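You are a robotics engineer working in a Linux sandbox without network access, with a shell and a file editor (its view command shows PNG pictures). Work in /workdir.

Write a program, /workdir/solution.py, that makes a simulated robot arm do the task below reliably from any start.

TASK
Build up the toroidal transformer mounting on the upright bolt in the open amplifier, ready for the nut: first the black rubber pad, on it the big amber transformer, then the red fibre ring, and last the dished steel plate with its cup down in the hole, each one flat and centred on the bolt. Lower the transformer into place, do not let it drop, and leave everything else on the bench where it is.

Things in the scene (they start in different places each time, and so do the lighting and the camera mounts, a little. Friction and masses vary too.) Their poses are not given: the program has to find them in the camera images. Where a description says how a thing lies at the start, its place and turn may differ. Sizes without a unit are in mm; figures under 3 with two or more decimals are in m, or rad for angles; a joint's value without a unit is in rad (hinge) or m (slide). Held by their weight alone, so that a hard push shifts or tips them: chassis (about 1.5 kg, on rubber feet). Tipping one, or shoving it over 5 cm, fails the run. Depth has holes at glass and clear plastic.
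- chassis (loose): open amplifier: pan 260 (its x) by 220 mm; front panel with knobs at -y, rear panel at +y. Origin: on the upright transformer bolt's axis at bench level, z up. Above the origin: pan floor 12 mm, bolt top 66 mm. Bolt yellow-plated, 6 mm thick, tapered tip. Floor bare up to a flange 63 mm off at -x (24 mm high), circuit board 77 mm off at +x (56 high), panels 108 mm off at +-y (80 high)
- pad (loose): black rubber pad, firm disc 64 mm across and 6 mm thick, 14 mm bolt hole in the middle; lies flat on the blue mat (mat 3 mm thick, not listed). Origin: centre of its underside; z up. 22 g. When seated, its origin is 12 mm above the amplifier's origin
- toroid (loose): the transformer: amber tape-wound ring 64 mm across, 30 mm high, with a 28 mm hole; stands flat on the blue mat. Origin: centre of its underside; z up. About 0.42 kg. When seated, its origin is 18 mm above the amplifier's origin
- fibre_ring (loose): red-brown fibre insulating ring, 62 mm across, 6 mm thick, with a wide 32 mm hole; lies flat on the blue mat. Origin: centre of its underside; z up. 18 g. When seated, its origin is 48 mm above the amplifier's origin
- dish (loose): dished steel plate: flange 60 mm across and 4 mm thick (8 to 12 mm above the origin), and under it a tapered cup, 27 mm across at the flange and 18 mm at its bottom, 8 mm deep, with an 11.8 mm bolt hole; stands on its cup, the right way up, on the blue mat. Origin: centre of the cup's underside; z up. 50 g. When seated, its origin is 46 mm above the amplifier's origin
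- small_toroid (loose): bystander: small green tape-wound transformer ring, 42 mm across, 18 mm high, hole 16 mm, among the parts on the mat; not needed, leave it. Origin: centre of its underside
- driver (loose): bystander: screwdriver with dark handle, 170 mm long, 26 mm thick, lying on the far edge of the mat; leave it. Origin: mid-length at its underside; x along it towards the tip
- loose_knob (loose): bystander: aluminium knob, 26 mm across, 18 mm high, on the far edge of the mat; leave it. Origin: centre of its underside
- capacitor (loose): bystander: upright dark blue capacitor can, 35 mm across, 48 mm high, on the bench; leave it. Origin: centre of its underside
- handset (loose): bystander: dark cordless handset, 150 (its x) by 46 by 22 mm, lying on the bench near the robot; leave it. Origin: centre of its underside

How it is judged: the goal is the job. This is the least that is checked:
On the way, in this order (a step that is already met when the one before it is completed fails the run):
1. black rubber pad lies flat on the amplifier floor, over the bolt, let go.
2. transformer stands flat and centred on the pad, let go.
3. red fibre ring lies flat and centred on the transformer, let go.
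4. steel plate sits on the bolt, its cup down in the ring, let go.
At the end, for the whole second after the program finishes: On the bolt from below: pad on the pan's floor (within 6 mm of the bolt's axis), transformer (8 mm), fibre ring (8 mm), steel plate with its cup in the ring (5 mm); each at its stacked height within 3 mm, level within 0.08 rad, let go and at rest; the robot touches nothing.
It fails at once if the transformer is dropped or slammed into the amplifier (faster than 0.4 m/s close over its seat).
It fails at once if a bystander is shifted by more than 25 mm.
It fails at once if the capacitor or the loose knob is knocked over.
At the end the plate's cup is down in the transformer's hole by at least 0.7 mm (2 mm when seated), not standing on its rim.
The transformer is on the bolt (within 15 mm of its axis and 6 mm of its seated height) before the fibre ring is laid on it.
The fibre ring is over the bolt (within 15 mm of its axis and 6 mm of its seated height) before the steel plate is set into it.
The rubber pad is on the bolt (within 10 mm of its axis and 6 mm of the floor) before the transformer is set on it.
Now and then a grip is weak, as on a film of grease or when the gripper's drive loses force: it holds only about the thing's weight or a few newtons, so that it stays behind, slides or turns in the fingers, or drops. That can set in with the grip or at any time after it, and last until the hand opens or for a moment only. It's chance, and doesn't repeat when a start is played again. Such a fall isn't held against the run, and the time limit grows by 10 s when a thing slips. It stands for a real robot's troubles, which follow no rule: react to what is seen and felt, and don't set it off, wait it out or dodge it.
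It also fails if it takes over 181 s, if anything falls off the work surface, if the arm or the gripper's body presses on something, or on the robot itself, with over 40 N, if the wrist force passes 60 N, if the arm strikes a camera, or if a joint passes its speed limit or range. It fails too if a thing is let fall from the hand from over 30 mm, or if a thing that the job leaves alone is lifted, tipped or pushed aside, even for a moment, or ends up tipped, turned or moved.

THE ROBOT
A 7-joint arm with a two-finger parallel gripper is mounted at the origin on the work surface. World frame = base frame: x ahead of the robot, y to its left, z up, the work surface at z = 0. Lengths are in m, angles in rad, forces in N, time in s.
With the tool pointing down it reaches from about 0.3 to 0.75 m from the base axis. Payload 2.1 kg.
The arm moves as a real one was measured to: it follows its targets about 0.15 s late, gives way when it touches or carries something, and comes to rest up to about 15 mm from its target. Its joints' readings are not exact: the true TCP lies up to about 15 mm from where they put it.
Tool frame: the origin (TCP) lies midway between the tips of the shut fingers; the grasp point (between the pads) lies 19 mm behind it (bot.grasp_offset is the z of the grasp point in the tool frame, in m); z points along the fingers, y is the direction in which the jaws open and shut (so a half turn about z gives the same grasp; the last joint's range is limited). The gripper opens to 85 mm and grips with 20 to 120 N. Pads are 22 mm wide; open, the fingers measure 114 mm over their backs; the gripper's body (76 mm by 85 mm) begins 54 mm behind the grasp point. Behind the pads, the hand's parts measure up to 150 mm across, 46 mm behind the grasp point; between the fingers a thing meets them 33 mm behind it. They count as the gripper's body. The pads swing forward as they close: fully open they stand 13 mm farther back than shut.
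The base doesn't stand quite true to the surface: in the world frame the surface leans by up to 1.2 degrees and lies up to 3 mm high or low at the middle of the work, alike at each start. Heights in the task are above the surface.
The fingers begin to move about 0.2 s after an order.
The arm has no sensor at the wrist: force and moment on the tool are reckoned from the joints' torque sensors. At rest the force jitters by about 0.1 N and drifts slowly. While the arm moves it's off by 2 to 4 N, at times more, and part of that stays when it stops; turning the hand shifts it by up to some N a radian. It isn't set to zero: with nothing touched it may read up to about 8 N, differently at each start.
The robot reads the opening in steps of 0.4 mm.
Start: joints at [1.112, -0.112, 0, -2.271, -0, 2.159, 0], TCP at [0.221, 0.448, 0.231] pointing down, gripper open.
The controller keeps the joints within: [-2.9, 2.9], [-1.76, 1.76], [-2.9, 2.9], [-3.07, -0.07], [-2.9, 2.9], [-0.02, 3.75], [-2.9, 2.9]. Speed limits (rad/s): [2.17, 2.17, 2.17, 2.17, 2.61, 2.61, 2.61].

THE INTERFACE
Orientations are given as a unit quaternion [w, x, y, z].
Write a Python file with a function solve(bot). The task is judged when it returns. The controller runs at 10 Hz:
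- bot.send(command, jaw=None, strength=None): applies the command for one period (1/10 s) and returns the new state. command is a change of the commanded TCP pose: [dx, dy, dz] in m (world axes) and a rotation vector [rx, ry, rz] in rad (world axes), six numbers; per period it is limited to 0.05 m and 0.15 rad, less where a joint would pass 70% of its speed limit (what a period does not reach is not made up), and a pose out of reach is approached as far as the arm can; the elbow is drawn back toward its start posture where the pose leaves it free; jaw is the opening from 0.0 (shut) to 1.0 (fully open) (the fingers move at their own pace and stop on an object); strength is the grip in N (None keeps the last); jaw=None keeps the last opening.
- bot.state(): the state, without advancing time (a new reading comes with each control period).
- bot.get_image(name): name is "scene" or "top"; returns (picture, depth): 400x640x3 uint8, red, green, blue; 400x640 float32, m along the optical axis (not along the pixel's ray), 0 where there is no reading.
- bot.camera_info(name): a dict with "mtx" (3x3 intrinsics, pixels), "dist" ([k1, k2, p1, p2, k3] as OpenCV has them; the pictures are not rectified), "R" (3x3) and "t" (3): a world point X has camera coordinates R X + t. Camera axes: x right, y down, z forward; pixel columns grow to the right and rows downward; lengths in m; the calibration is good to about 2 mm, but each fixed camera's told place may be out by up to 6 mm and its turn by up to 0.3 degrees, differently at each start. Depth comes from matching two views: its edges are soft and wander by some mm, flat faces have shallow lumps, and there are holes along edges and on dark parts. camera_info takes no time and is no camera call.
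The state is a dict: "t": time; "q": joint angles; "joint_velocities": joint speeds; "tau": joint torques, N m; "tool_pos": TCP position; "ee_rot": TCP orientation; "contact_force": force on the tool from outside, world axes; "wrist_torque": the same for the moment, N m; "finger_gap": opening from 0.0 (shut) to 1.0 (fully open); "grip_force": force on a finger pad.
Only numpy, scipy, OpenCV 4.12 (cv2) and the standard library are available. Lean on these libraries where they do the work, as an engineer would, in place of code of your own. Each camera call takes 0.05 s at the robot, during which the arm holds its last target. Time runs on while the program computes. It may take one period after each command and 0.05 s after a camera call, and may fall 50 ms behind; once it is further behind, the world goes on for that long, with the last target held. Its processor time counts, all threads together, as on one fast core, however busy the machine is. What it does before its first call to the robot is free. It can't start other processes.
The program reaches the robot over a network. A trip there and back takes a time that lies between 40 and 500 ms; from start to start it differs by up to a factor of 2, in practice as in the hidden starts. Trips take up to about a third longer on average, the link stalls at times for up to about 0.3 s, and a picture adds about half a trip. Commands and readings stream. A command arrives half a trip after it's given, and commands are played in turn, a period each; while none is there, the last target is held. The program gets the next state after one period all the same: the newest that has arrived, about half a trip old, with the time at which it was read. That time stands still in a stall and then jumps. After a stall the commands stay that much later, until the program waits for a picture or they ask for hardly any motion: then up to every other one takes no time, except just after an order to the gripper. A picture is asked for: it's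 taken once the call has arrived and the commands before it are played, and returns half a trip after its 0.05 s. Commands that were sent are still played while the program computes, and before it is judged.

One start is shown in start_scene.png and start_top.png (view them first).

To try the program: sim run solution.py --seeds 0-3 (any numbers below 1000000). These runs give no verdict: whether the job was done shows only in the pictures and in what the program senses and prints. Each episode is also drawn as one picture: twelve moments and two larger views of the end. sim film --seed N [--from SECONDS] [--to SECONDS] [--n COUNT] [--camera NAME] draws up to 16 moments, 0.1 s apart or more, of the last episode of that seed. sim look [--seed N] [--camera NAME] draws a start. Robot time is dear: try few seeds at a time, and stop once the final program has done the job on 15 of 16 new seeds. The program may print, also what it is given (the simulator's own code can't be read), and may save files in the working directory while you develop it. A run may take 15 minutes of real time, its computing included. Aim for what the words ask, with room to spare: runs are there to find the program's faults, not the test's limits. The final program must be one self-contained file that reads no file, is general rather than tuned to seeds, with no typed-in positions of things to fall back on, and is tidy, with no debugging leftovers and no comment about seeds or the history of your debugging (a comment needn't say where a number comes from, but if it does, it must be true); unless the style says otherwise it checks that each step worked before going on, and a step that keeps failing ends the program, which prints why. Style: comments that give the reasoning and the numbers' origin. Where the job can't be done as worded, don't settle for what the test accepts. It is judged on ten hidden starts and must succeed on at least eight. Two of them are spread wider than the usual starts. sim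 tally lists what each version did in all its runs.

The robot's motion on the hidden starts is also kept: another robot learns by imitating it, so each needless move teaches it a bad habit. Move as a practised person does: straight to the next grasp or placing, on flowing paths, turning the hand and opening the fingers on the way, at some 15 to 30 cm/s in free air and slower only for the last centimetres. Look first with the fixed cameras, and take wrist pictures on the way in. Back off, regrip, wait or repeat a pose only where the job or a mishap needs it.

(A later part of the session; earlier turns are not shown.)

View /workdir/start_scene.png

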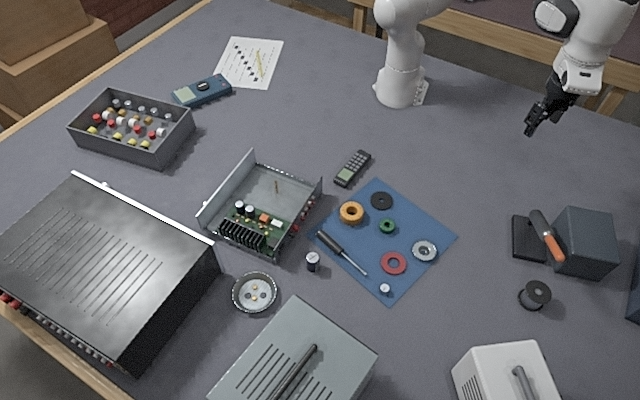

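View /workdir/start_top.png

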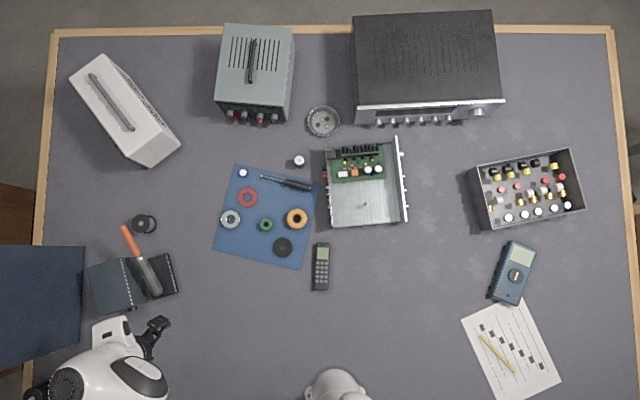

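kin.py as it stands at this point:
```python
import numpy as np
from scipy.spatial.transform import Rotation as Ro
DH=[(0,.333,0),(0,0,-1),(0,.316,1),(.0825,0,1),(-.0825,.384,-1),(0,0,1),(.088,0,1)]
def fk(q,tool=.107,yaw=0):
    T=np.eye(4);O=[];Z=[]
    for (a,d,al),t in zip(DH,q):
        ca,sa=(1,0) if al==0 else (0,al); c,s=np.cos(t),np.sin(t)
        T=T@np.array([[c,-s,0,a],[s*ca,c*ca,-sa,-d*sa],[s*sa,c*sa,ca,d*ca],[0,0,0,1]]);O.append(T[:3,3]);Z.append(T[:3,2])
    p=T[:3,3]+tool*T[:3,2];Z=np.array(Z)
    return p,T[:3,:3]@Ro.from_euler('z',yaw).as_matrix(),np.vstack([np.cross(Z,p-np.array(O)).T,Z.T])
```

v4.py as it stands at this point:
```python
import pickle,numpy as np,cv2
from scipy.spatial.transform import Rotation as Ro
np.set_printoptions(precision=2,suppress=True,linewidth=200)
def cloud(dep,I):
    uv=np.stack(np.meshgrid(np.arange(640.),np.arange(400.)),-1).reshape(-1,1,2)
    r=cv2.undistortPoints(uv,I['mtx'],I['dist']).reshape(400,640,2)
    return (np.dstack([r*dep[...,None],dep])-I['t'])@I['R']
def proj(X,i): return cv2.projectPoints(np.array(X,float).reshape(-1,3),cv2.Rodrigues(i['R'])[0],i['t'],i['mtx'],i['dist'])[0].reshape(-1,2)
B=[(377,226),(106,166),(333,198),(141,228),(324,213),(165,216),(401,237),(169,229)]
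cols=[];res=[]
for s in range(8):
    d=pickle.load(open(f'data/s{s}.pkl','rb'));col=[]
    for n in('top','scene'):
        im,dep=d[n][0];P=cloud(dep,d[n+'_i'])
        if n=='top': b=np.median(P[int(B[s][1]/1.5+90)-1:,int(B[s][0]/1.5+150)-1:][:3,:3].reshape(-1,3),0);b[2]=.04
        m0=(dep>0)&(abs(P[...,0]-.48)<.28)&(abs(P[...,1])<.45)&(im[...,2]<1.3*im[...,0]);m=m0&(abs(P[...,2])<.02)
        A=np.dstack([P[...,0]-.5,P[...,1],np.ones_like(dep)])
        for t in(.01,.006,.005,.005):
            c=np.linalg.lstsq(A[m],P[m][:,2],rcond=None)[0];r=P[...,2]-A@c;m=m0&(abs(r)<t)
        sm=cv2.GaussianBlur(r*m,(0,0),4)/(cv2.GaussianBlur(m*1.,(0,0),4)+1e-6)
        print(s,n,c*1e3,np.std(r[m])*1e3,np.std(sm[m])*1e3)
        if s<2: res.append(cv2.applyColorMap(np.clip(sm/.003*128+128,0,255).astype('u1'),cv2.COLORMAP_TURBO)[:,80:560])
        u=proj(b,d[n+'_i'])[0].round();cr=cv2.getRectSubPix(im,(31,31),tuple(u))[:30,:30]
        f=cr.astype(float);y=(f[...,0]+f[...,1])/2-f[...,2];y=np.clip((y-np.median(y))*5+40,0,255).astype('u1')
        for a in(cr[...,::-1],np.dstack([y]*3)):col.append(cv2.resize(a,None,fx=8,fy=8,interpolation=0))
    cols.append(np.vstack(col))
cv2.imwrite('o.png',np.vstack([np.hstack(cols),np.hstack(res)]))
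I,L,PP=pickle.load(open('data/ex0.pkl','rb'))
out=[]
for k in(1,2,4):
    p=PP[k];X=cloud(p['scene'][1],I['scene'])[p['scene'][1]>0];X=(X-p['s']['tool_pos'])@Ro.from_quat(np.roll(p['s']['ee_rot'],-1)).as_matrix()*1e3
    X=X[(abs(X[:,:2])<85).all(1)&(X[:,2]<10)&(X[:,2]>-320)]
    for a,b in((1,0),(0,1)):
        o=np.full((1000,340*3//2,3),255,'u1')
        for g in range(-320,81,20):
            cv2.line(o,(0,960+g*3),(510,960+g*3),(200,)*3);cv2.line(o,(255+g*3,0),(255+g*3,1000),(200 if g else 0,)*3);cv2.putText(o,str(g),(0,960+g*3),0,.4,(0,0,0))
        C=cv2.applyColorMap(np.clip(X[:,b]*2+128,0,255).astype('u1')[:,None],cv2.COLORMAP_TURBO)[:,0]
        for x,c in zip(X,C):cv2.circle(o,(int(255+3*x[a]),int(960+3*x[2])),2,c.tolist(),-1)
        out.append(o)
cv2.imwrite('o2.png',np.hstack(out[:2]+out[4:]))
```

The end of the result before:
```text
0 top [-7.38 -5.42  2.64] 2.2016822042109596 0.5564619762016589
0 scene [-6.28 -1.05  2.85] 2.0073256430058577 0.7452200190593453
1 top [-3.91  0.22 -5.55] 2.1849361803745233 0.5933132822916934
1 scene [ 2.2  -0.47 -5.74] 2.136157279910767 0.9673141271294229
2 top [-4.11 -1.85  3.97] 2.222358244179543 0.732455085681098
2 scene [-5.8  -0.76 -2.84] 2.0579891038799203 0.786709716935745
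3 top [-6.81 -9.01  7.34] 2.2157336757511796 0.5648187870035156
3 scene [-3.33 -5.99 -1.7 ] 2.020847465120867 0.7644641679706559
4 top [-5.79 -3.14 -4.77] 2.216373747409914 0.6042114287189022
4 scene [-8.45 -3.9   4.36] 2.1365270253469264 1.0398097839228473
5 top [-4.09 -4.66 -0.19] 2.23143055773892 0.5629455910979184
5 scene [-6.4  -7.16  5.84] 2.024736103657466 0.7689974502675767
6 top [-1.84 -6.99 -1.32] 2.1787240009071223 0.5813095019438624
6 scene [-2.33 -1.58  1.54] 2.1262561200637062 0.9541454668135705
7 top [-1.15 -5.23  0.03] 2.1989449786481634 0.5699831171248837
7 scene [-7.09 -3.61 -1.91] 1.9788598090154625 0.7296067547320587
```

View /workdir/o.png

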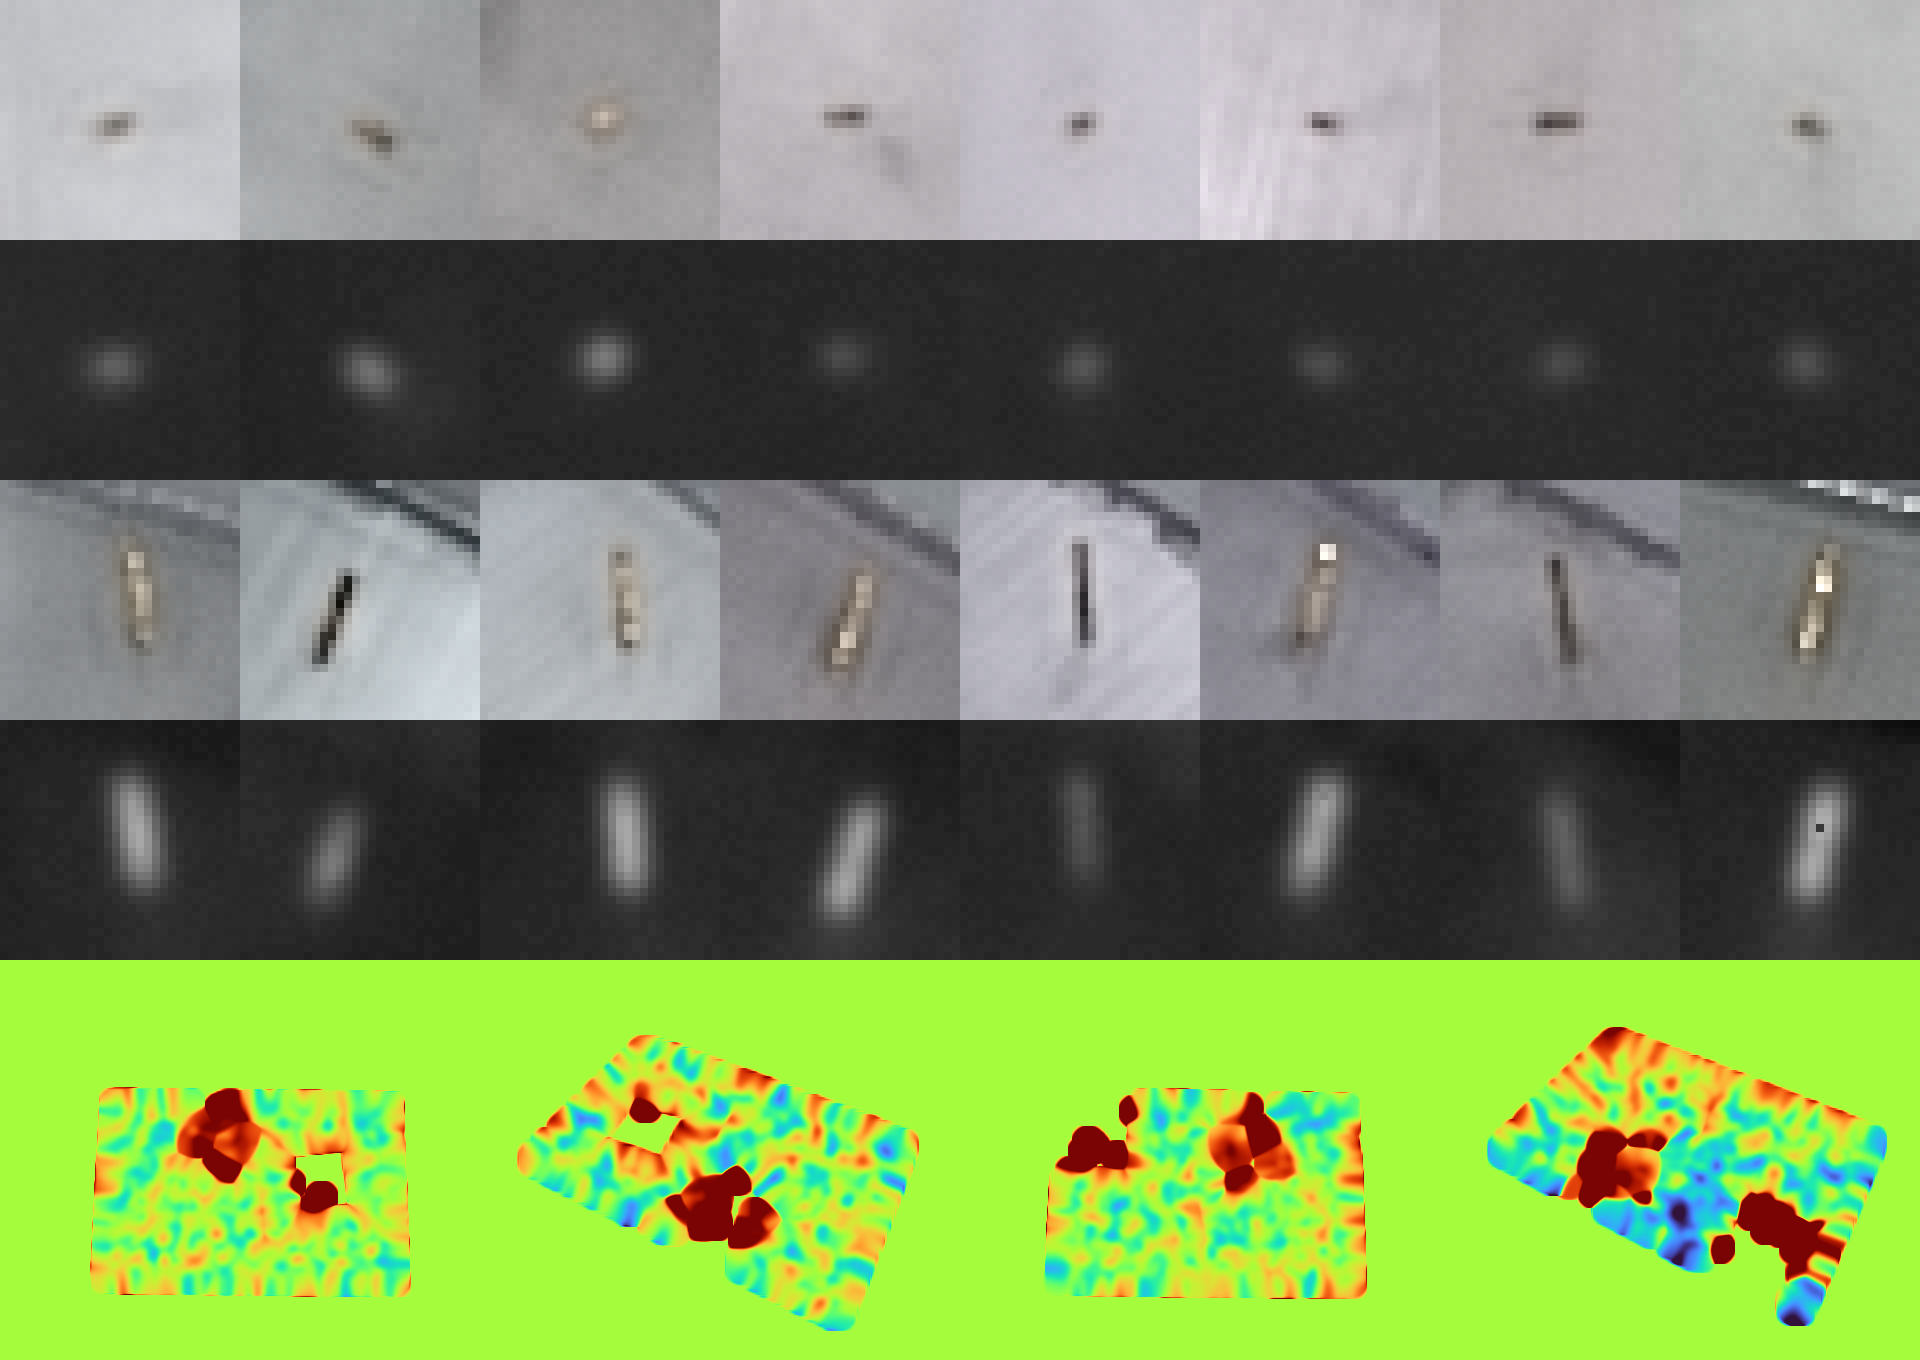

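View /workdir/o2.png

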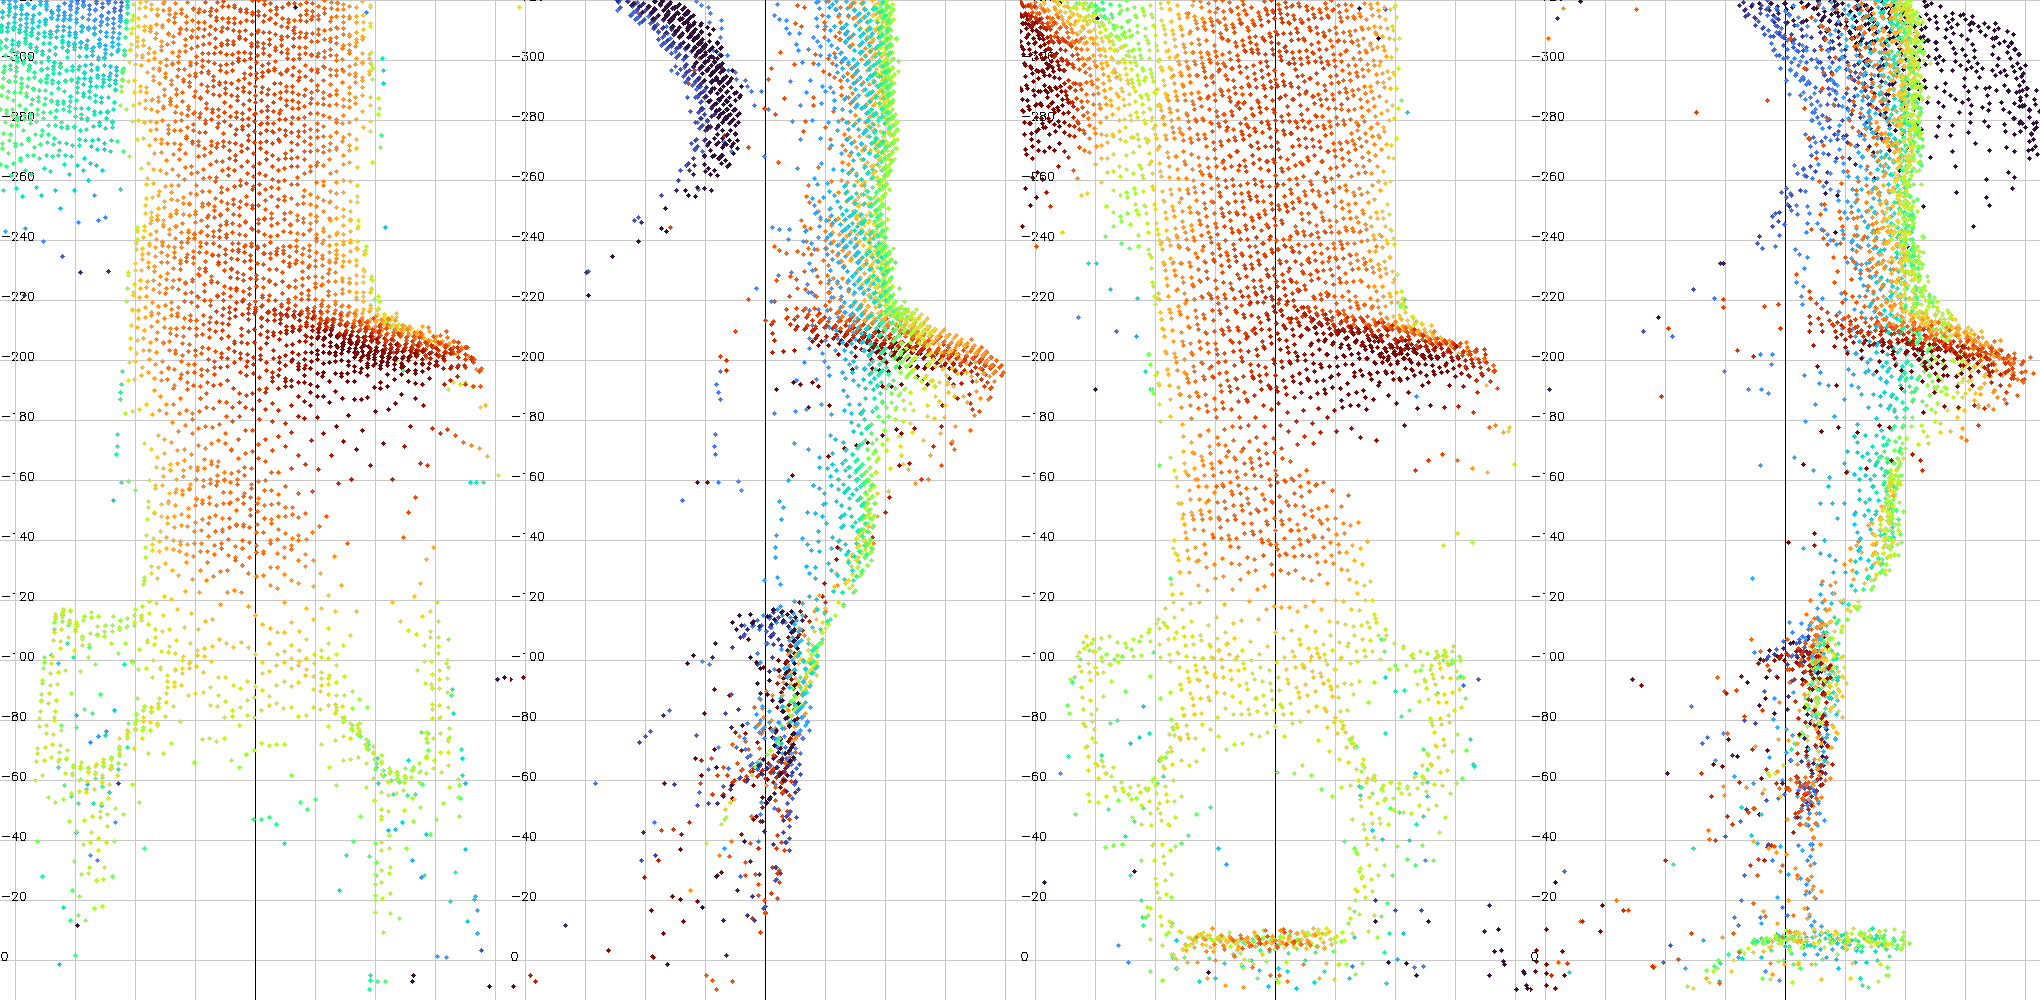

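```bash
cd /workdir; cat > v5.py <<'E'
import pickle
from kin import *
from scipy.optimize import least_squares
np.set_printoptions(precision=3,suppress=True,linewidth=200)
I,L,P=pickle.load(open('data/ex0.pkl','rb'));tool=.2804
q0=np.array([1.112,-.112,0,-2.271,0,2.159,0]);p0=fk(q0,tool)[0]
def targets(G):
    qc=q0.copy();Q=[]
    for l in L:
        for it in range(3):
            p,R,J=fk(qc,tool);e=np.r_[l['c']+(p0-L[0]['tool_pos'])*Z-p,(Ro.from_euler('xz',[np.pi,l['yaw']])*Ro.from_matrix(R).inv()).as_rotvec()]
            Ji=np.linalg.pinv(J);qc=qc+Ji@e+(np.eye(7)-Ji@J)@((q0-qc)*np.eye(7)[2])*G*(it<1)
        Q.append(qc)
    return np.array(Q)
Z=1
Q=targets(.08)
for k in range(2,len(L),3):
    l=L[k]
    print('%.1f'%l['t'],l['tag'],(l['joint_velocities']*1e3).round().astype(int),((Q[k-2]-l['q']-.15*l['joint_velocities'])*1e3).round().astype(int))
# regression on sliding joints: K(qc-q) - D v = f sign(v) + g
ks=[k for k in range(4,len(L)) if not 12.2<L[k]['t']<15.6]
Js=np.array([fk(L[k]['q'],tool)[2] for k in ks]);V=np.array([L[k]['joint_velocities'] for k in ks]);q=np.array([L[k]['q'] for k in ks])
for tl in(.107,.2804):
  Js=np.array([fk(L[k]['q'],tl)[2] for k in ks])
  for kx in(400,750):
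   for G in(.075,.08,.085):
    Q=targets(G)[np.array(ks)-2]
    K=np.diag([40,30,50,25,35,25,10])+np.einsum('nai,a,naj->nij',Js,[kx]*3+[15]*3,Js);D=np.diag([4,6,5,5,3,2,1])+np.einsum('nai,a,naj->nij',Js,[37]*3+[2]*3,Js)
    m=abs(V)>.012
    def r(x): return ((np.einsum('nij,nj->ni',K,Q-q-x[14]*V)-np.einsum('nij,nj->ni',D,V)-x[:7]*np.sign(V)-x[7:14])/(1+5*abs(V).max(1))[:,None])[m]
    s=least_squares(r,np.zeros(15));print(tl,kx,G,'%.3f'%np.std(s.fun),s.x)
E
python3 v5.py
```

```text
0.7 mv [ 0  0 -1  0 -1  0  0] [-3 -5 -3 -5  0  3 -1]
1.0 mv [-162    0 -163 -159    0   57  -47] [  2 -28   5 -24  -7  34 -11]
1.3 mv [-301  -29 -265 -297  -53  266 -169] [ 17 -32  20 -14  -4  18   7]
1.6 mv [-389   23 -320 -239  -30  321 -251] [11  3 19  4 -3 20  8]
1.9 mv [-386  315 -265    1    1  356 -255] [  1  20  16  22  26   6 -10]
2.2 mv [-418  491 -101  317  283  155 -347] [15  5 21 14 16 -5  3]
2.5 mv [-329  436    0  356  206   30 -192] [ 1 -4 21  6 16  2 -7]
2.8 mvw [-210  186  112  182   31    0   -3] [ -7  -7  15   0  20   6 -21]
3.1 mvw [-87  -2  99   6   0   0  -1] [-11   1   7   6   8   7 -11]
3.4 mvw [-98   1  93   6   0   0   0] [-5 -2  4  4 -6  8 -1]
4.3 ramp [-29   1  31   7 -17   0   0] [ -7  -1   4   5 -12   8   7]
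4.6 ramp [-86  -1  77  20 -33   0   0] [  1   5  -2   8 -10   4  13]
4.9 ramp [-71   2  67  19 -30   0  -1] [  2  10  -4  14 -10   1  19]
5.2 ramp [-65  22  59  34 -25   0   0] [  4   9  -5  14 -12  -3  23]
5.5 ramp [-55  13  54  17 -26   0  15] [  5   5  -6  10 -12  -4  25]
5.8 ramp [-42   0  46  -1 -30  -1  24] [  4  -1  -5   2 -12   0  25]
6.1 ramp [-39  -2  41  -7 -25   0  19] [  6  -8  -7  -8 -11   5  25]
6.4 ramp [-33  -1  37 -15 -22   0  19] [  6 -16  -7 -14 -12   9  24]
6.7 ramp [-27  -1  34  -6 -19   0  20] [  6 -20  -6 -19 -12  12  25]
7.0 ramp [-13  -1  34  -1 -18   1  30] [  3 -19  -5 -18 -13  11  24]
7.3 ramp [-13   1  29   0 -15   0  28] [  3 -19  -4 -16 -14  11  25]
7.6 ramp [ -8  -1  26   0 -13   0  28] [  2 -18  -4 -14 -14  10  25]
7.9 ramp [-11   0  15  -1 -12  -1  11] [ -1 -18  -2 -13 -14  10  24]
8.2 ramp [-36  -3  14   1 -11   0   1] [  2 -18  -1 -16 -13  11  22]
8.5 ramp [-28   1   9   0  -9   0   1] [ -1 -20   1 -17 -13  12  18]
8.8 ramp [-27  -2   9   0  -9   0  -2] [ -1 -21   1 -19 -12  12  14]
9.1 int [-25   0   9   0  -7  -1   0] [ -2 -22   2 -21 -12  13  11]
9.4 int [-16   1  11   0  -4   0   0] [ -3 -24   2 -23 -13  14  10]
9.7 int [-9 -5  9 -6 -3 -1  0] [ -5 -24   3 -24 -13  15  11]
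10.0 down [-8 -5 11 -5 -2 -1  0] [ -6 -24   4 -24 -14  16  13]
10.3 down [-11   1  11 -46  -2  28   0] [ -6  -5   5 -12 -14  30  13]
10.6 down [-8 59 10 -9 -1 70  0] [ -7   0   5  -6 -14  26  13]
10.9 down [-7 67  7 -2 -2 69  0] [ -8  -1   6  -6 -14  24  14]
11.2 down [-6 64  7 -1  1 64  0] [ -8   1   7  -4 -14  25  14]
11.5 down [-6 66  7  0 -1 66  0] [ -9   1   7  -2 -14  23  14]
11.8 down [-5 65  5  0 -1 66  0] [ -9   4   8   1 -14  22  15]
12.1 down [-4 65  6 -2  0 66  1] [-10   5   7   5 -15  18  15]
12.4 down [ 0  3  0 -2 -3  1 -1] [-11  23   9   9 -14  31  15]
13.2 mv [-1  0 -1  0  0  0  0] [-12  45  10  14 -13  48  14]
13.6 mvw [-2 -1  3 -1  0 -1  1] [-12  16  10   8 -14  25  15]
13.9 close [-1 -2  2  0  0  0  0] [-12  16  10   8 -15  25  15]
14.2 close [  8  11   1  -1 -57  24   5] [ 4 29 12  9  9 22 10]
14.5 close [ 1  0  1  0 -2 -1  0] [ 4 31 12  9  2 25 12]
15.3 mv [ 1  0 -1  1  0  1  0] [ 3 31 13  9  1 25 12]
15.6 mv [  1 -24 105  16  -1  -3  -1] [  3 -37 -12  -6  -1 -35  14]
15.9 mv [   2 -528    1   14   -2 -520    0] [  3  -4  -6 -14  -4 -17  16]
16.2 mv [   0 -304   -1   -1    1 -311    0] [  3  15  -5   7  -6 -14  17]
16.5 mv [-57   3 -20 -20   0 -16  -3] [ -1 -18  -8  -9  -5 -21 -16]
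16.8 mv [-267 -146 -161 -225    0    2 -559] [ 16 -35   7 -22  -1   3   2]
17.1 mv [-340 -189 -219 -243    2    1 -780] [ 22 -19  13 -16   0  28  13]
17.4 mv [-348  -43 -203  -86   -1   50 -775] [ 23 -20  16 -17   2  25  17]
17.7 mv [-259    0  -83   -2    0   13 -510] [ 17 -12  10 -13   8  25   5]
18.0 mv [-22   0  -1  -1   0   2 -72] [-12  -2  17  -9  10  30 -14]
18.3 mv [-68 184  73 -63   3 236 -10] [-20  -2  17   2  23  20 -30]
18.6 mvw [-63  56  65   0   0  62   0] [-18 -14  16  -5  20  14 -27]
18.9 mvw [-56  -1  53   1  -1   3   0] [-19  -8  18  -5  17  19 -25]
19.7 mv [ 0  1  1  0  1 -2 -1] [-15  -8  13  -5  13  19 -22]
20.0 mv [-23   0   6   0  13   0  81] [-17  -8  19  -5   9  19  32]
20.3 mv [  1   0   0   0   0   2 852] [-10  -8  11  -5  12  18  50]
20.6 mv [   1    1   -1    1    0    6 1074] [ 2 -8  0 -5 15 16 20]
20.9 mvw [  0  -1   0  -1   2   3 673] [ 3 -8 -2 -5 15 16  1]
21.2 mvw [ 0 -2  0  0  0 -1 76] [-10  -8  11  -5  12  16  14]
21.5 mvw [-9  1 16  3 -1  0 11] [-22  -8  22  -5   9  16  18]
0.107 400 0.075 0.338 [-4.388  0.973  0.145  0.636  0.64   1.096  0.463 -4.535 -1.121 -0.725  0.512  0.44  -0.057  0.034 -0.004]
0.107 400 0.08 0.325 [ 2.155  1.005  0.385  0.653  0.699  1.099  0.479  1.673 -1.133 -0.52   0.506  0.319 -0.056  0.054 -0.007]
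0.107 400 0.085 0.316 [-1.991  1.036  0.608  0.668  0.752  1.101  0.492 -2.78  -1.144 -0.334  0.497  0.206 -0.057  0.072 -0.01 ]
0.107 750 0.075 0.487 [-2.746  1.741  0.358  1.061  0.531  0.925  0.445 -2.969 -1.831 -1.156  0.863  0.359  0.027  0.019  0.036]
0.107 750 0.08 0.476 [ 3.136  1.774  0.6    1.079  0.587  0.923  0.46   2.579 -1.844 -0.956  0.857  0.236  0.028  0.039  0.034]
0.107 750 0.085 0.468 [ 3.3    1.805  0.825  1.094  0.638  0.922  0.473  2.436 -1.854 -0.775  0.846  0.121  0.029  0.057  0.032]
0.2804 400 0.075 0.404 [-3.008  0.597  0.197  0.712  0.717  1.627  0.465 -3.3   -1.17  -0.921  0.883  0.444 -0.115  0.036 -0.009]
0.2804 400 0.08 0.390 [-1.101  0.628  0.437  0.734  0.77   1.629  0.481 -1.727 -1.182 -0.714  0.876  0.316 -0.116  0.055 -0.012]
0.2804 400 0.085 0.381 [ 3.293  0.658  0.66   0.753  0.819  1.631  0.495  2.363 -1.191 -0.526  0.867  0.197 -0.116  0.074 -0.014]
0.2804 750 0.075 0.604 [-2.426  1.022  0.432  1.208  0.654  1.907  0.447 -2.91  -1.917 -1.509  1.559  0.345 -0.081  0.021  0.031]
0.2804 750 0.08 0.593 [ 1.662  1.052  0.672  1.231  0.704  1.905  0.462  0.847 -1.928 -1.304  1.552  0.214 -0.08   0.041  0.029]
0.2804 750 0.085 0.584 [ 8.896  1.082  0.896  1.25   0.748  1.903  0.476  7.779 -1.936 -1.118  1.54   0.092 -0.08   0.058  0.028]
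```

```bash
cd /workdir; cat > p1.py <<'E'
"""Stack pad, transformer, fibre ring and dished plate on the amplifier's bolt.

The holes leave as little as 2.9 mm round the bolt, while the joint readings may
be 15 mm out and each camera 6 mm or more. So the bolt, the parts and the hand
are all measured with the same camera, whose own error then cancels. That is the
oblique "scene" camera, which can see under the hand. The "top" camera tells
which thing is which. Heights are settled by touch.

Two frames are used. "Bench" is the scene camera's world, levelled so that the
surface is z = 0. "Arm" is the world as the joint readings have it. Near any one
place they differ by a shift, which is measured there. Units: m, rad, N, s.
"""
from collections import deque
from dataclasses import dataclass

import cv2
import numpy as np
from scipy import ndimage
from scipy.optimize import least_squares
from scipy.spatial.transform import Rotation


@dataclass(frozen=True)
class Part:
    name: str
    colour: str
    radius: float
    hole: float      # radius of the opening in the top face
    height: float    # underside to top face
    rim: float       # height of the outer wall, which the fingers hold
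    seat: float      # underside above the bench when stacked
    weight: float
    grip: float


# Sizes and weights are the task's. The light parts are held by the very tips of
# the fingers, which a hard squeeze would splay, so their grip is gentle.
PAD = Part("rubber pad", "black", .032, .007, .006, .006, .012, .22, 30)
TOROID = Part("transformer", "amber", .032, .014, .030, .030, .018, 4.1, 60)
RING = Part("fibre ring", "red", .031, .016, .006, .006, .048, .18, 30)
DISH = Part("steel plate", "steel", .030, .0135, .012, .004, .046, .5, 30)
PARTS = (PAD, TOROID, RING, DISH)

# From the task: heights above the bench, the bolt's radius, the jaws' stroke.
MAT_TOP, PAN_FLOOR, BOLT_TOP, PANEL_TOP = .003, .012, .066, .080
BOLT_RADIUS = .003
STROKE = .085

UP = np.array([0., 0., 1.])


class Mishap(Exception):
    """A step did not work; the message says why."""


def unit(v):
    return v / np.linalg.norm(v, axis=-1, keepdims=True)


def flat_distance(a, b):
    return np.linalg.norm(a[..., :2] - b[..., :2], axis=-1)


def tilt_onto(normal):
    """The least rotation that takes the vertical onto `normal`."""
    return Rotation.from_quat([*np.cross(UP, normal), 1 + normal[2]])


# ---------------------------------------------------------------- cameras

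@dataclass
class Face:
    """The top face of a part, in the bench frame."""
    centre: np.ndarray
    normal: np.ndarray

    @property
    def tilt(self):
        return np.arccos(min(self.normal[2], 1.))


class Camera:
    """A fixed camera, with its pose in the bench frame and its latest picture."""

    def __init__(self, bot, name):
        self.bot, self.name = bot, name
        info = bot.camera_info(name)
        self.mtx, self.dist, self.R = (np.array(info[k], float) for k in ("mtx", "dist", "R"))
        self.origin = -np.array(info["t"], float) @ self.R
        pixels = np.dstack(np.meshgrid(np.arange(640.), np.arange(400.)))
        rays = cv2.undistortPoints(pixels.reshape(-1, 1, 2), self.mtx, self.dist)
        self.rays = np.dstack([rays.reshape(pixels.shape), np.ones(pixels.shape[:2])])
        self.rgb = self.xyz = None

    def look(self):
        picture, depth = self.bot.get_image(self.name)
        self.rgb = picture.astype(np.float32)
        depth = np.where(depth > 0, depth, np.nan)
        self.xyz = (self.rays * depth[..., None]) @ self.R + self.origin

    def move(self, rotation, old, new):
        """Correct the pose by `rotation` and the shift that takes `old` to `new`."""
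        turn = rotation.as_matrix().T
        self.R = self.R @ turn
        self.origin = (self.origin - old) @ turn + new
        self.xyz = (self.xyz - old) @ turn + new

    def project(self, points):
        """Pixels of bench points, by OpenCV's lens model."""
        c = (points - self.origin) @ self.R.T
        x, y = c[..., 0] / c[..., 2], c[..., 1] / c[..., 2]
        k1, k2, p1, p2, k3 = self.dist
        r2 = x * x + y * y
        gain = 1 + r2 * (k1 + r2 * (k2 + r2 * k3)) + 2 * (p1 * y + p2 * x)
        bent = np.stack([x * gain + p2 * r2, y * gain + p1 * r2], -1)
        return bent * self.mtx.diagonal()[:2] + self.mtx[:2, 2]

    def at_height(self, point, z):
        """Slide `point` along its line of sight to the height z."""
        ray = point - self.origin
        return self.origin + ray * (z - self.origin[2]) / ray[2]

    def pixel_at_height(self, row, col, z):
        return self.at_height(self.origin + self.rays[row, col] @ self.R, z)

    def points_near(self, centre, radius):
        """Depth points and their colours in the picture patch round a ball."""
        col, row = self.project(centre).astype(int)
        n = int(1.3 * radius * self.mtx[0, 0] / ((centre - self.origin) @ self.R[2])) + 1
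        patch = np.s_[max(row - n, 0):max(row + n, 0), max(col - n, 0):max(col + n, 0)]
        valid = np.isfinite(self.xyz[patch][..., 2])
        return self.xyz[patch][valid], self.rgb[patch][valid]

    def in_reach(self):
        """Mask of the pixels that show the bench ahead of the arm, as far as it reaches."""
        reach = np.hypot(self.xyz[..., 0], self.xyz[..., 1])
        mask = (reach > .25) & (reach < .80) & (self.xyz[..., 0] > .15)
        return cv2.morphologyEx(mask.astype(np.uint8), cv2.MORPH_CLOSE, np.ones((9, 9))) > 0

    def heights(self):
        """Height per pixel, smoothed, with the small holes filled."""
        z = self.xyz[..., 2].astype(np.float32)
        weight = cv2.GaussianBlur(np.isfinite(z).astype(np.float32), (0, 0), 1)
        return cv2.GaussianBlur(np.nan_to_num(z), (0, 0), 1) / (weight + 1e-6)

    def level(self):
        """Fit a plane to the bare bench and make it z = 0."""
        bare = self.in_reach() & ~mat_outline(self)
        points = self.xyz[bare & (np.abs(self.xyz[..., 2]) < .03)][::3]
        middle = np.median(points, axis=0)
        design = np.c_[points[:, :2] - middle[:2], np.ones(len(points))]
        plane = np.array([0, 0, middle[2]])
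        # The band narrows to twice the depth noise, measured as 2.2 mm.
        for band in (.010, .007, .005, .0045, .0045, .0045):
            near = np.abs(points[:, 2] - design @ plane) < band
            plane = np.linalg.lstsq(design[near], points[near, 2], rcond=None)[0]
        self.move(tilt_onto(unit(np.r_[-plane[:2], 1])).inv(),
                  np.r_[middle[:2], plane[2]], np.r_[middle[:2], 0])


def sample(image, pixels):
    """Bilinear values of a one-channel image at (..., 2) pixel positions."""
    return ndimage.map_coordinates(image, [pixels[..., 1], pixels[..., 0]], order=1, mode="nearest")


def has_colour(rgb, colour):
    """Mask of the pixels of a named colour; the bounds are wide, as the light varies."""
    hsv = cv2.cvtColor(rgb.reshape(1, -1, 3), cv2.COLOR_RGB2HSV).reshape(rgb.shape)
    hue, sat, value = np.moveaxis(hsv, -1, 0)
    if colour == "blue":
        return (hue > 190) & (hue < 235) & (sat > .24)
    if colour == "amber":
        return (hue > 17) & (hue < 55) & (sat > .22) & (value > 70)
    if colour == "red":
        return ((hue > 330) | (hue < 14)) & (sat > .24)
    if colour == "black":
        return (sat * value < 24) & (value < 115)
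    return (sat < .2) & (value > 90)


def mat_outline(cam):
    """Mask of the blue mat together with what lies on it."""
    blue = has_colour(cam.rgb, "blue") & cam.in_reach() & ~(cam.xyz[..., 2] > .025)
    blue = cv2.morphologyEx(blue.astype(np.uint8), cv2.MORPH_OPEN, np.ones((3, 3)))
    outlines = cv2.findContours(blue, cv2.RETR_EXTERNAL, cv2.CHAIN_APPROX_SIMPLE)[0]
    mask = np.zeros_like(blue)
    if outlines:
        cv2.fillConvexPoly(mask, cv2.convexHull(max(outlines, key=cv2.contourArea)), 1)
    return mask > 0


# ---------------------------------------------------------------- parts

def spot_part(top, part):
    """Roughly where the top camera sees a part: the centre of its top face.

    Each pixel is tried as the centre. A direction votes for it if the part's
    colour lies just inside the rim, and another colour or lower ground just
    outside. Being raised all round breaks ties with flat look-alikes.
    """
    z, reach = top.heights(), top.in_reach()
    coloured = has_colour(top.rgb, part.colour) & (z > .004) & (z < PANEL_TOP + .02)
    scale = top.mtx[0, 0] / (top.origin[2] - .02)
    votes, score = np.zeros((2, *z.shape), np.float32)
    angles = np.linspace(0, 2 * np.pi, 16, endpoint=False)
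    for way in np.c_[np.sin(angles), np.cos(angles)]:
        (inside, z_in), (outside, z_out) = (
            [np.roll(image, np.rint(-way * r * scale).astype(int), (0, 1)) for image in (coloured, z)]
            for r in (part.radius - .008, part.radius + .008))
        raised = z_in - z_out > .5 * min(part.height, .012)
        votes += inside & (raised | ~outside)
        score += inside & raised
    score = cv2.GaussianBlur(score + votes, (0, 0), 1) * reach
    row, col = np.unravel_index(score.argmax(), score.shape)
    if votes[row, col] < .7 * len(angles):
        raise Mishap(f"the {part.name} is nowhere to be seen")
    ring = np.c_[np.cos(angles), np.sin(angles)] * (part.radius - .009) * scale + (col, row)
    return top.pixel_at_height(row, col, np.median(sample(z, ring)))


def face_points(cam, part, face, jaw_axis=None):
    """Depth points and colours on a top face, clear of its soft edges and the fingers."""
    points, colours = cam.points_near(face.centre, part.radius)
    offsets = points - face.centre
    above = offsets @ face.normal
    # Choosing by where the ray meets the face keeps depth noise out of the choice.
    rays = unit(points - cam.origin)
    offsets = offsets - rays * (above / (rays @ face.normal))[:, None]
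    radius = np.linalg.norm(offsets, axis=1)
    within = (radius > part.hole + .004) & (radius < part.radius - .004)
    if jaw_axis is not None:
        within &= np.abs(offsets @ jaw_axis) < part.radius - .007
    good = within & (np.abs(above) < .007)
    if good.sum() < max(20, .5 * within.sum()):
        raise Mishap(f"the {cam.name} camera does not see the {part.name} where it should be")
    return points[good], colours[good]


def fit_plane(cam, part, face, jaw_axis=None):
    """Correct a face's range and tilt from the depth, keeping its line of sight."""
    points, _ = face_points(cam, part, face, jaw_axis)
    # Inverse range is linear in the ray's direction on a plane, and only range is noisy.
    rays = points - cam.origin
    ranges = np.linalg.norm(rays, axis=1)
    normal = -unit(np.linalg.lstsq(unit(rays), 1 / ranges, rcond=None)[0])
    # The depth's lumps feign small tilts on so small a face.
    if normal[2] > np.cos(.13):
        normal = UP
    sight = face.centre - cam.origin
    return Face(cam.origin + sight * np.mean(rays @ normal) / (sight @ normal), normal)


def fit_outline(cam, part, face, jaw_axis=None):
    """Slide a face in its plane until the part's outline lies on the picture's edges."""
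    axes = tilt_onto(face.normal).as_matrix().T[:2]
    angles = np.linspace(0, 2 * np.pi, 48, endpoint=False)
    ways = np.c_[np.cos(angles), np.sin(angles)] @ axes
    if jaw_axis is not None:
        ways = ways[np.abs(ways @ jaw_axis) < .88]
    # The outline is the top of the rim on the far side and its foot on the near side.
    outline = face.centre + part.radius * ways
    near = np.sum(ways * (cam.origin - outline), axis=1) > 0
    outline -= np.outer(near * part.rim, face.normal)
    across = .6 * unit(cam.project(outline + .001 * ways) - cam.project(outline))
    shift = np.zeros(3)
    for step in (.001, .0002):
        shifts = shift + np.mgrid[-5:6, -5:6].reshape(2, -1).T * step @ axes
        pixels = cam.project(outline + shifts[:, None])
        edge = np.linalg.norm([sample(plane, pixels + across) - sample(plane, pixels - across)
                               for plane in np.moveaxis(cam.rgb, -1, 0)], axis=0)
        # The root keeps a few glints from outweighing the rest of the outline.
        shift = shifts[np.sqrt(edge + 5).sum(axis=1).argmax()]
    return Face(face.centre + shift, face.normal)


def measure_face(cam, part, face, jaw_axis=None):
    """Refine a rough face: the line of sight from the edges, the range from the depth."""
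    for _ in range(2):
        face = fit_outline(cam, part, fit_plane(cam, part, face, jaw_axis), jaw_axis)
    return fit_plane(cam, part, face, jaw_axis)


def measure_held(cam, part, expected, jaw_axis):
    """The face of the part in the hand, which may have slid or swung between the pads."""
    points, _ = cam.points_near(expected, .055)
    offsets = points - expected
    side = np.cross(jaw_axis, UP)
    points = points[(np.abs(offsets @ jaw_axis) < part.radius + .005)
                    & (np.abs(offsets @ side) < part.radius + .015)
                    & (np.abs(offsets[:, 2]) < .025) & (points[:, 2] > BOLT_TOP)]
    if len(points) < 60:
        raise Mishap(f"the {part.name} is not in the hand")
    best, normal = points[:0], UP
    for swing in sorted(np.arange(-.8, .81, .1), key=abs):
        trial = np.cos(swing) * UP + np.sin(swing) * side
        levels = (points - expected) @ trial
        slabs = np.abs(levels - np.arange(-.02, .012, .001)[:, None]) < .003
        fullest = slabs[slabs.sum(axis=1).argmax()]
        if fullest.sum() > 1.05 * len(best):
            best, normal = points[fullest], trial
    return measure_face(cam, part, Face(best.mean(axis=0), normal), jaw_axis)


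# ---------------------------------------------------------------- bolt and hand

BOLT_MIDDLE = (PAN_FLOOR + BOLT_TOP) / 2


def yellowness(rgb):
    return (rgb[..., 0] + rgb[..., 1]) / 2 - rgb[..., 2]


def spot_bolt(top, scene):
    """Roughly the bolt's middle: a speck, yellow to both cameras, amid bare pan floor."""
    floor = (np.abs(top.heights() - PAN_FLOOR) < .005) & top.in_reach()
    # 25 pixels are about 80 mm; the floor is bare for 63 mm or more round the bolt.
    rows, cols = np.nonzero(cv2.blur(floor.astype(np.float32), (25, 25)) > .8)
    if not len(rows):
        raise Mishap("the amplifier's floor is nowhere to be seen")
    places = np.array([top.pixel_at_height(r, c, BOLT_MIDDLE) for r, c in zip(rows, cols)])
    score = 1.
    for cam in (top, scene):
        yellow = yellowness(cam.rgb)
        speck = cv2.GaussianBlur(yellow, (0, 0), 1) - cv2.GaussianBlur(yellow, (0, 0), 4)
        score = score * np.maximum(sample(speck, cam.project(places)), .3)
    if score.max() < 1:
        raise Mishap("the bolt is nowhere to be seen")
    return places[score.argmax()]


def fit_bolt(cam, rough):
    """The bolt's middle to a fraction of a pixel: fit a blurred yellow upright rod.

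    Colour is used because the plating may shine lighter or darker than the floor.
    """
    for _ in range(2):
        middle = np.rint(cam.project(rough)).astype(int)
        pixels = middle + np.mgrid[-14:15, -14:15].reshape(2, -1).T
        rod = rough + np.outer(np.linspace(PAN_FLOOR, BOLT_TOP - .002, 27) - BOLT_MIDDLE, UP)
        pixels = pixels[np.linalg.norm(pixels[:, None] - cam.project(rod), axis=2).min(axis=1) < 5]
        yellow = yellowness(cam.rgb[pixels[:, 1], pixels[:, 0]])

        def misfit(x):
            gaps = pixels[:, None] - cam.project(rod + np.r_[x[:2] / 1000, 0])
            blur = np.exp(-np.sum(gaps ** 2, axis=2) / (2 * x[2] ** 2)).sum(axis=1)
            design = np.c_[blur, pixels - middle, np.ones(len(pixels))]
            return design @ np.linalg.lstsq(design, yellow, rcond=None)[0] - yellow

        fit = least_squares(misfit, [0, 0, 1.5], bounds=([-8, -8, .8], [8, 8, 2.5]), xtol=1e-3)
        rough = rough + np.r_[fit.x[:2] / 1000, 0]
    return rough


def measure_hand(cam, tcp, axis):
    """The level shift from `tcp` to where the camera sees the TCP.

    Two stretches of the hand are round about the tool's axis, as measured in the
    depth pictures: the gripper's base, and the arm's wrist above it.
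    """
    points, _ = cam.points_near(tcp - .22 * axis, .11)
    local = tilt_onto(-axis).inv().apply(points - tcp) * 1000
    base = (local[:, 2] > 142) & (local[:, 2] < 165)
    wrist = (local[:, 2] > 235) & (local[:, 2] < 310)
    keep = (base | wrist) & (np.hypot(local[:, 0], local[:, 1]) < 75)
    local, radius = local[keep], np.where(base, RB, RW)[keep]
    if len(local) < 150:
        raise Mishap("the scene camera does not see the hand")

    def gaps(x):
        """In mm, for a shift x[:2] in mm and a lean x[2:] in mrad."""
        return np.linalg.norm(local[:, :2] - x[:2] - np.outer(local[:, 2], x[2:]) / 1000, axis=1) - radius

    x = np.zeros(4)
    # The lean is held near zero, firmly while far points may still mislead the fit.
    for noise, firmness in ((5, 5), (2, .6)):
        x = least_squares(lambda x: np.r_[noise * np.arctan(gaps(x) / noise), firmness * x[2:]],
                          x, xtol=1e-3).x
    DBG('hand',x,len(local),base[keep].sum(),np.mean(np.abs(gaps(x)) < 4))
    if np.sum(np.abs(gaps(x)) < 4) < 150:
        raise Mishap("the scene camera does not make out the hand")
    return x[:2] / 1000


class Bench:
    """What the cameras know of the bench: the bolt and the loose parts."""

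    def __init__(self, bot):
        self.top, self.scene = Camera(bot, "top"), Camera(bot, "scene")
        for cam in (self.top, self.scene):
            cam.look()
            cam.level()
        self.faces = {}
        self.match_cameras()
        rough = spot_bolt(self.top, self.scene)
        above, aslant = fit_bolt(self.top, rough), fit_bolt(self.scene, rough)
        # Across its view the scene camera is sharp; along it the two share the say.
        along = unit((self.scene.origin - aslant) * (1, 1, 0))
        DBG('bolt',aslant*1e3,(above-aslant)@along*1e3,np.cross(along,above-aslant)[2]*1e3)
        self.bolt = aslant + along * ((above - aslant) @ along) / 2
        # With the hand turned so, that camera looks through between the fingers.
        self.view_yaw = np.arctan2(along[1], along[0])

    def match_cameras(self):
        """Find the parts on the mat, and lay the top camera's view onto the scene camera's."""
        above, aslant = {}, {}
        for part in PARTS:
            z = MAT_TOP + part.height
            face = Face(self.top.at_height(spot_part(self.top, part), z), UP)
            above[part] = fit_outline(self.top, part, face).centre
        # The cameras may differ by 25 mm, more than the outline fit takes in; the
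        # two brightly coloured parts give a first shift.
        shifts = []
        for part in (TOROID, RING):
            points, colours = self.scene.points_near(above[part], .06)
            mine = (has_colour(colours, part.colour) & (flat_distance(points, above[part]) < .06)
                    & (np.abs(points[:, 2] - above[part][2]) < .005))
            shifts.extend(points[mine] - above[part])
        if not shifts:
            raise Mishap("the scene camera does not see the parts")
        shift = np.mean(shifts, axis=0) * (1, 1, 0)
        for part in PARTS:
            try:
                face = measure_face(self.scene, part, Face(above[part] + shift, UP))
            except Mishap:
                continue
            aslant[part] = self.scene.at_height(face.centre, above[part][2])
            DBG(part.name,face.centre*1e3,face.tilt)
        if not aslant:
            raise Mishap("the scene camera does not see the parts")
        old, new = (np.array([seen[part] for part in aslant]) for seen in (above, aslant))
        self.top.move(Rotation.identity(), old.mean(axis=0), new.mean(axis=0))
        DBG('shift',shift*1e3,(new-old).mean(0)*1e3,((new-old)-(new-old).mean(0))[:,:2].ravel()*1e3)
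        for part in PARTS:
            self.faces[part] = Face(above[part] + (new - old).mean(axis=0), UP)

RB,RW=37.5,43.
def DBG(*a): print(*[np.round(x,1) if isinstance(x,(np.ndarray,float)) else x for x in a])
E
cat > t1.py <<'E'
import pickle,time
from p1 import *
np.set_printoptions(suppress=True,linewidth=200)
class B:
    def __init__(s,d):s.d=d
    def camera_info(s,n):return s.d[n+'_i']
    def get_image(s,n):return s.d[n][0]
for s in range(8):
    t=time.process_time();print('--',s);b=Bench(B(pickle.load(open(f'data/s{s}.pkl','rb'))));print(time.process_time()-t)
I,L,P=pickle.load(open('data/ex0.pkl','rb'))
bot=B(pickle.load(open(f'data/s0.pkl','rb')));b=Bench(bot)
for k,p in enumerate(P):
    bot.d['scene']=[p['scene']];b.scene.look();R=Rotation.from_quat(np.roll(p['s']['ee_rot'],-1)).as_matrix();tp=p['s']['tool_pos']
    t=time.process_time();measure_hand(b.scene,tp,R[:,2])
    if k>3:f=measure_held(b.scene,PAD,tp+[0,0,.009],R[:,1]);DBG((f.centre-tp)*1e3,f.tilt)
    print(time.process_time()-t)
E
OMP_NUM_THREADS=1 python3 t1.py
```

```text
-- 0
rubber pad [542.7  81.9   9. ] 0.0
transformer [665.1 196.4  32.4] 0.0
fibre ring [626.4  32.    7.9] 0.0
shift [ 1.  -0.1 -0. ] [-2.6 -0.6  0. ] [ 0.4  0.7  3.   1.7 -3.4 -2.3]
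bolt [ 442.6 -218.1   39. ] 1.7 0.4
0.255751627
-- 1
transformer [ 573.8 -240.1   32.1] 0.0
fibre ring [626.8 -65.4   7.2] 0.0
steel plate [ 488.  -115.1   11.9] 0.0
shift [10.2 -5.7 -0. ] [ 4.8 -7.4  0. ] [ 2.7  1.3 -2.1 -1.3 -0.5  0.1]
bolt [570.2 327.9  39. ] 0.8 -0.2
0.25209437700000004
-- 2
rubber pad [562.2 237.4   8.8] 0.0
transformer [472.3 387.9  31.2] 0.0
fibre ring [457.8 222.    8.1] 0.0
shift [-5.4  3.  -0. ] [-7.4  3.7  0. ] [-0.5 -0.3  1.5  2.3 -0.9 -1.9]
bolt [485.3 -97.7  39. ] 3.6 0.2
0.22118897599999998
-- 3
rubber pad [ 391.9 -240.3    8. ] 0.0
transformer [ 460.2 -106.6   30.2] 0.0
fibre ring [ 550.4 -144.6    7.6] 0.0
steel plate [ 468.3 -275.5   12.4] 0.0
shift [ 4.3  3.5 -0. ] [1.2 2.9 0. ] [ 0.8 -0.  -0.7  0.   0.6  1.4 -0.7 -1.4]
bolt [416.7 270.3  39. ] 1.8 -0.2
0.21846837399999997
-- 4
transformer [366.7 377.6  31.4] 0.0
fibre ring [511.7 253.1   8.5] 0.0
steel plate [338.9 258.3  11.3] 0.0
shift [-1.3  0.8 -0. ] [-3.5 -0.9  0. ] [ 0.9  1.7  1.7 -0.5 -2.5 -1.3]
bolt [ 474.7 -121.4   39. ] 3.7 1.6
0.2126723020000001
-- 5
rubber pad [ 574.7 -187.2    8.6] 0.0
transformer [ 462.2 -183.9   29.3] 0.0
fibre ring [ 490.1 -350.8    8.2] 0.0
shift [ 8.2 -2.8 -0. ] [ 7.4 -1.5  0. ] [-1.  -0.3  0.8  0.5  0.2 -0.1]
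bolt [455.6 210.   39. ] 9.2 0.5
0.21706631399999998
-- 6
transformer [637.9 224.6  32.2] 0.0
fibre ring [621.4 341.9   7.7] 0.0
steel plate [487.1 244.3  12.9] 0.0
shift [ 6.1 -1.3 -0. ] [ 1.5 -1.8  0. ] [ 4.1  0.7 -3.7 -0.9 -0.5  0.1]
bolt [ 444.1 -276.1   39. ] -1.6 -0.2
0.2043455809999999
-- 7
rubber pad [ 465.6 -114.9    9.7] 0.0
transformer [ 463.3 -248.2   32.9] 0.0
fibre ring [ 576.4 -107.6    9.3] 0.0
steel plate [ 600.3 -284.8   12.8] 0.0
shift [-4.5  4.3 -0. ] [-5.4  3.1  0. ] [ 0.9  0.2  1.1  2.2 -0.7  0.2 -1.3 -2.7]
bolt [430.1 232.7  39. ] 1.2 -0.1
0.21316220100000005
rubber pad [542.7  81.9   9. ] 0.0
transformer [665.1 196.4  32.4] 0.0
fibre ring [626.4  32.    7.9] 0.0
shift [ 1.  -0.1 -0. ] [-2.6 -0.6  0. ] [ 0.4  0.7  3.   1.7 -3.4 -2.3]
bolt [ 442.6 -218.1   39. ] 1.7 0.4
hand [-6.8 -0.6 11.7 -7.1] 2436 166 0.7
0.015985354999999757
hand [-5.1 -1.   5.1  1.3] 1388 151 0.7
0.012229314000000269
hand [-4.2 -0.8  1.1 -1.9] 1132 98 0.8
0.011170684000000097
hand [-4.2  0.7 -1.2 -5.8] 1187 101 0.8
0.010444064000000086
hand [-2.9  0.1  2.2 -2. ] 1389 146 0.8
[ 2.7 10.8  3.1] 0.0
0.018200486000000016
hand [-3.6  0.9  1.5 -1.4] 1419 200 0.8
[4.1 2.3 3.7] 0.0
0.016602626000000065
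```

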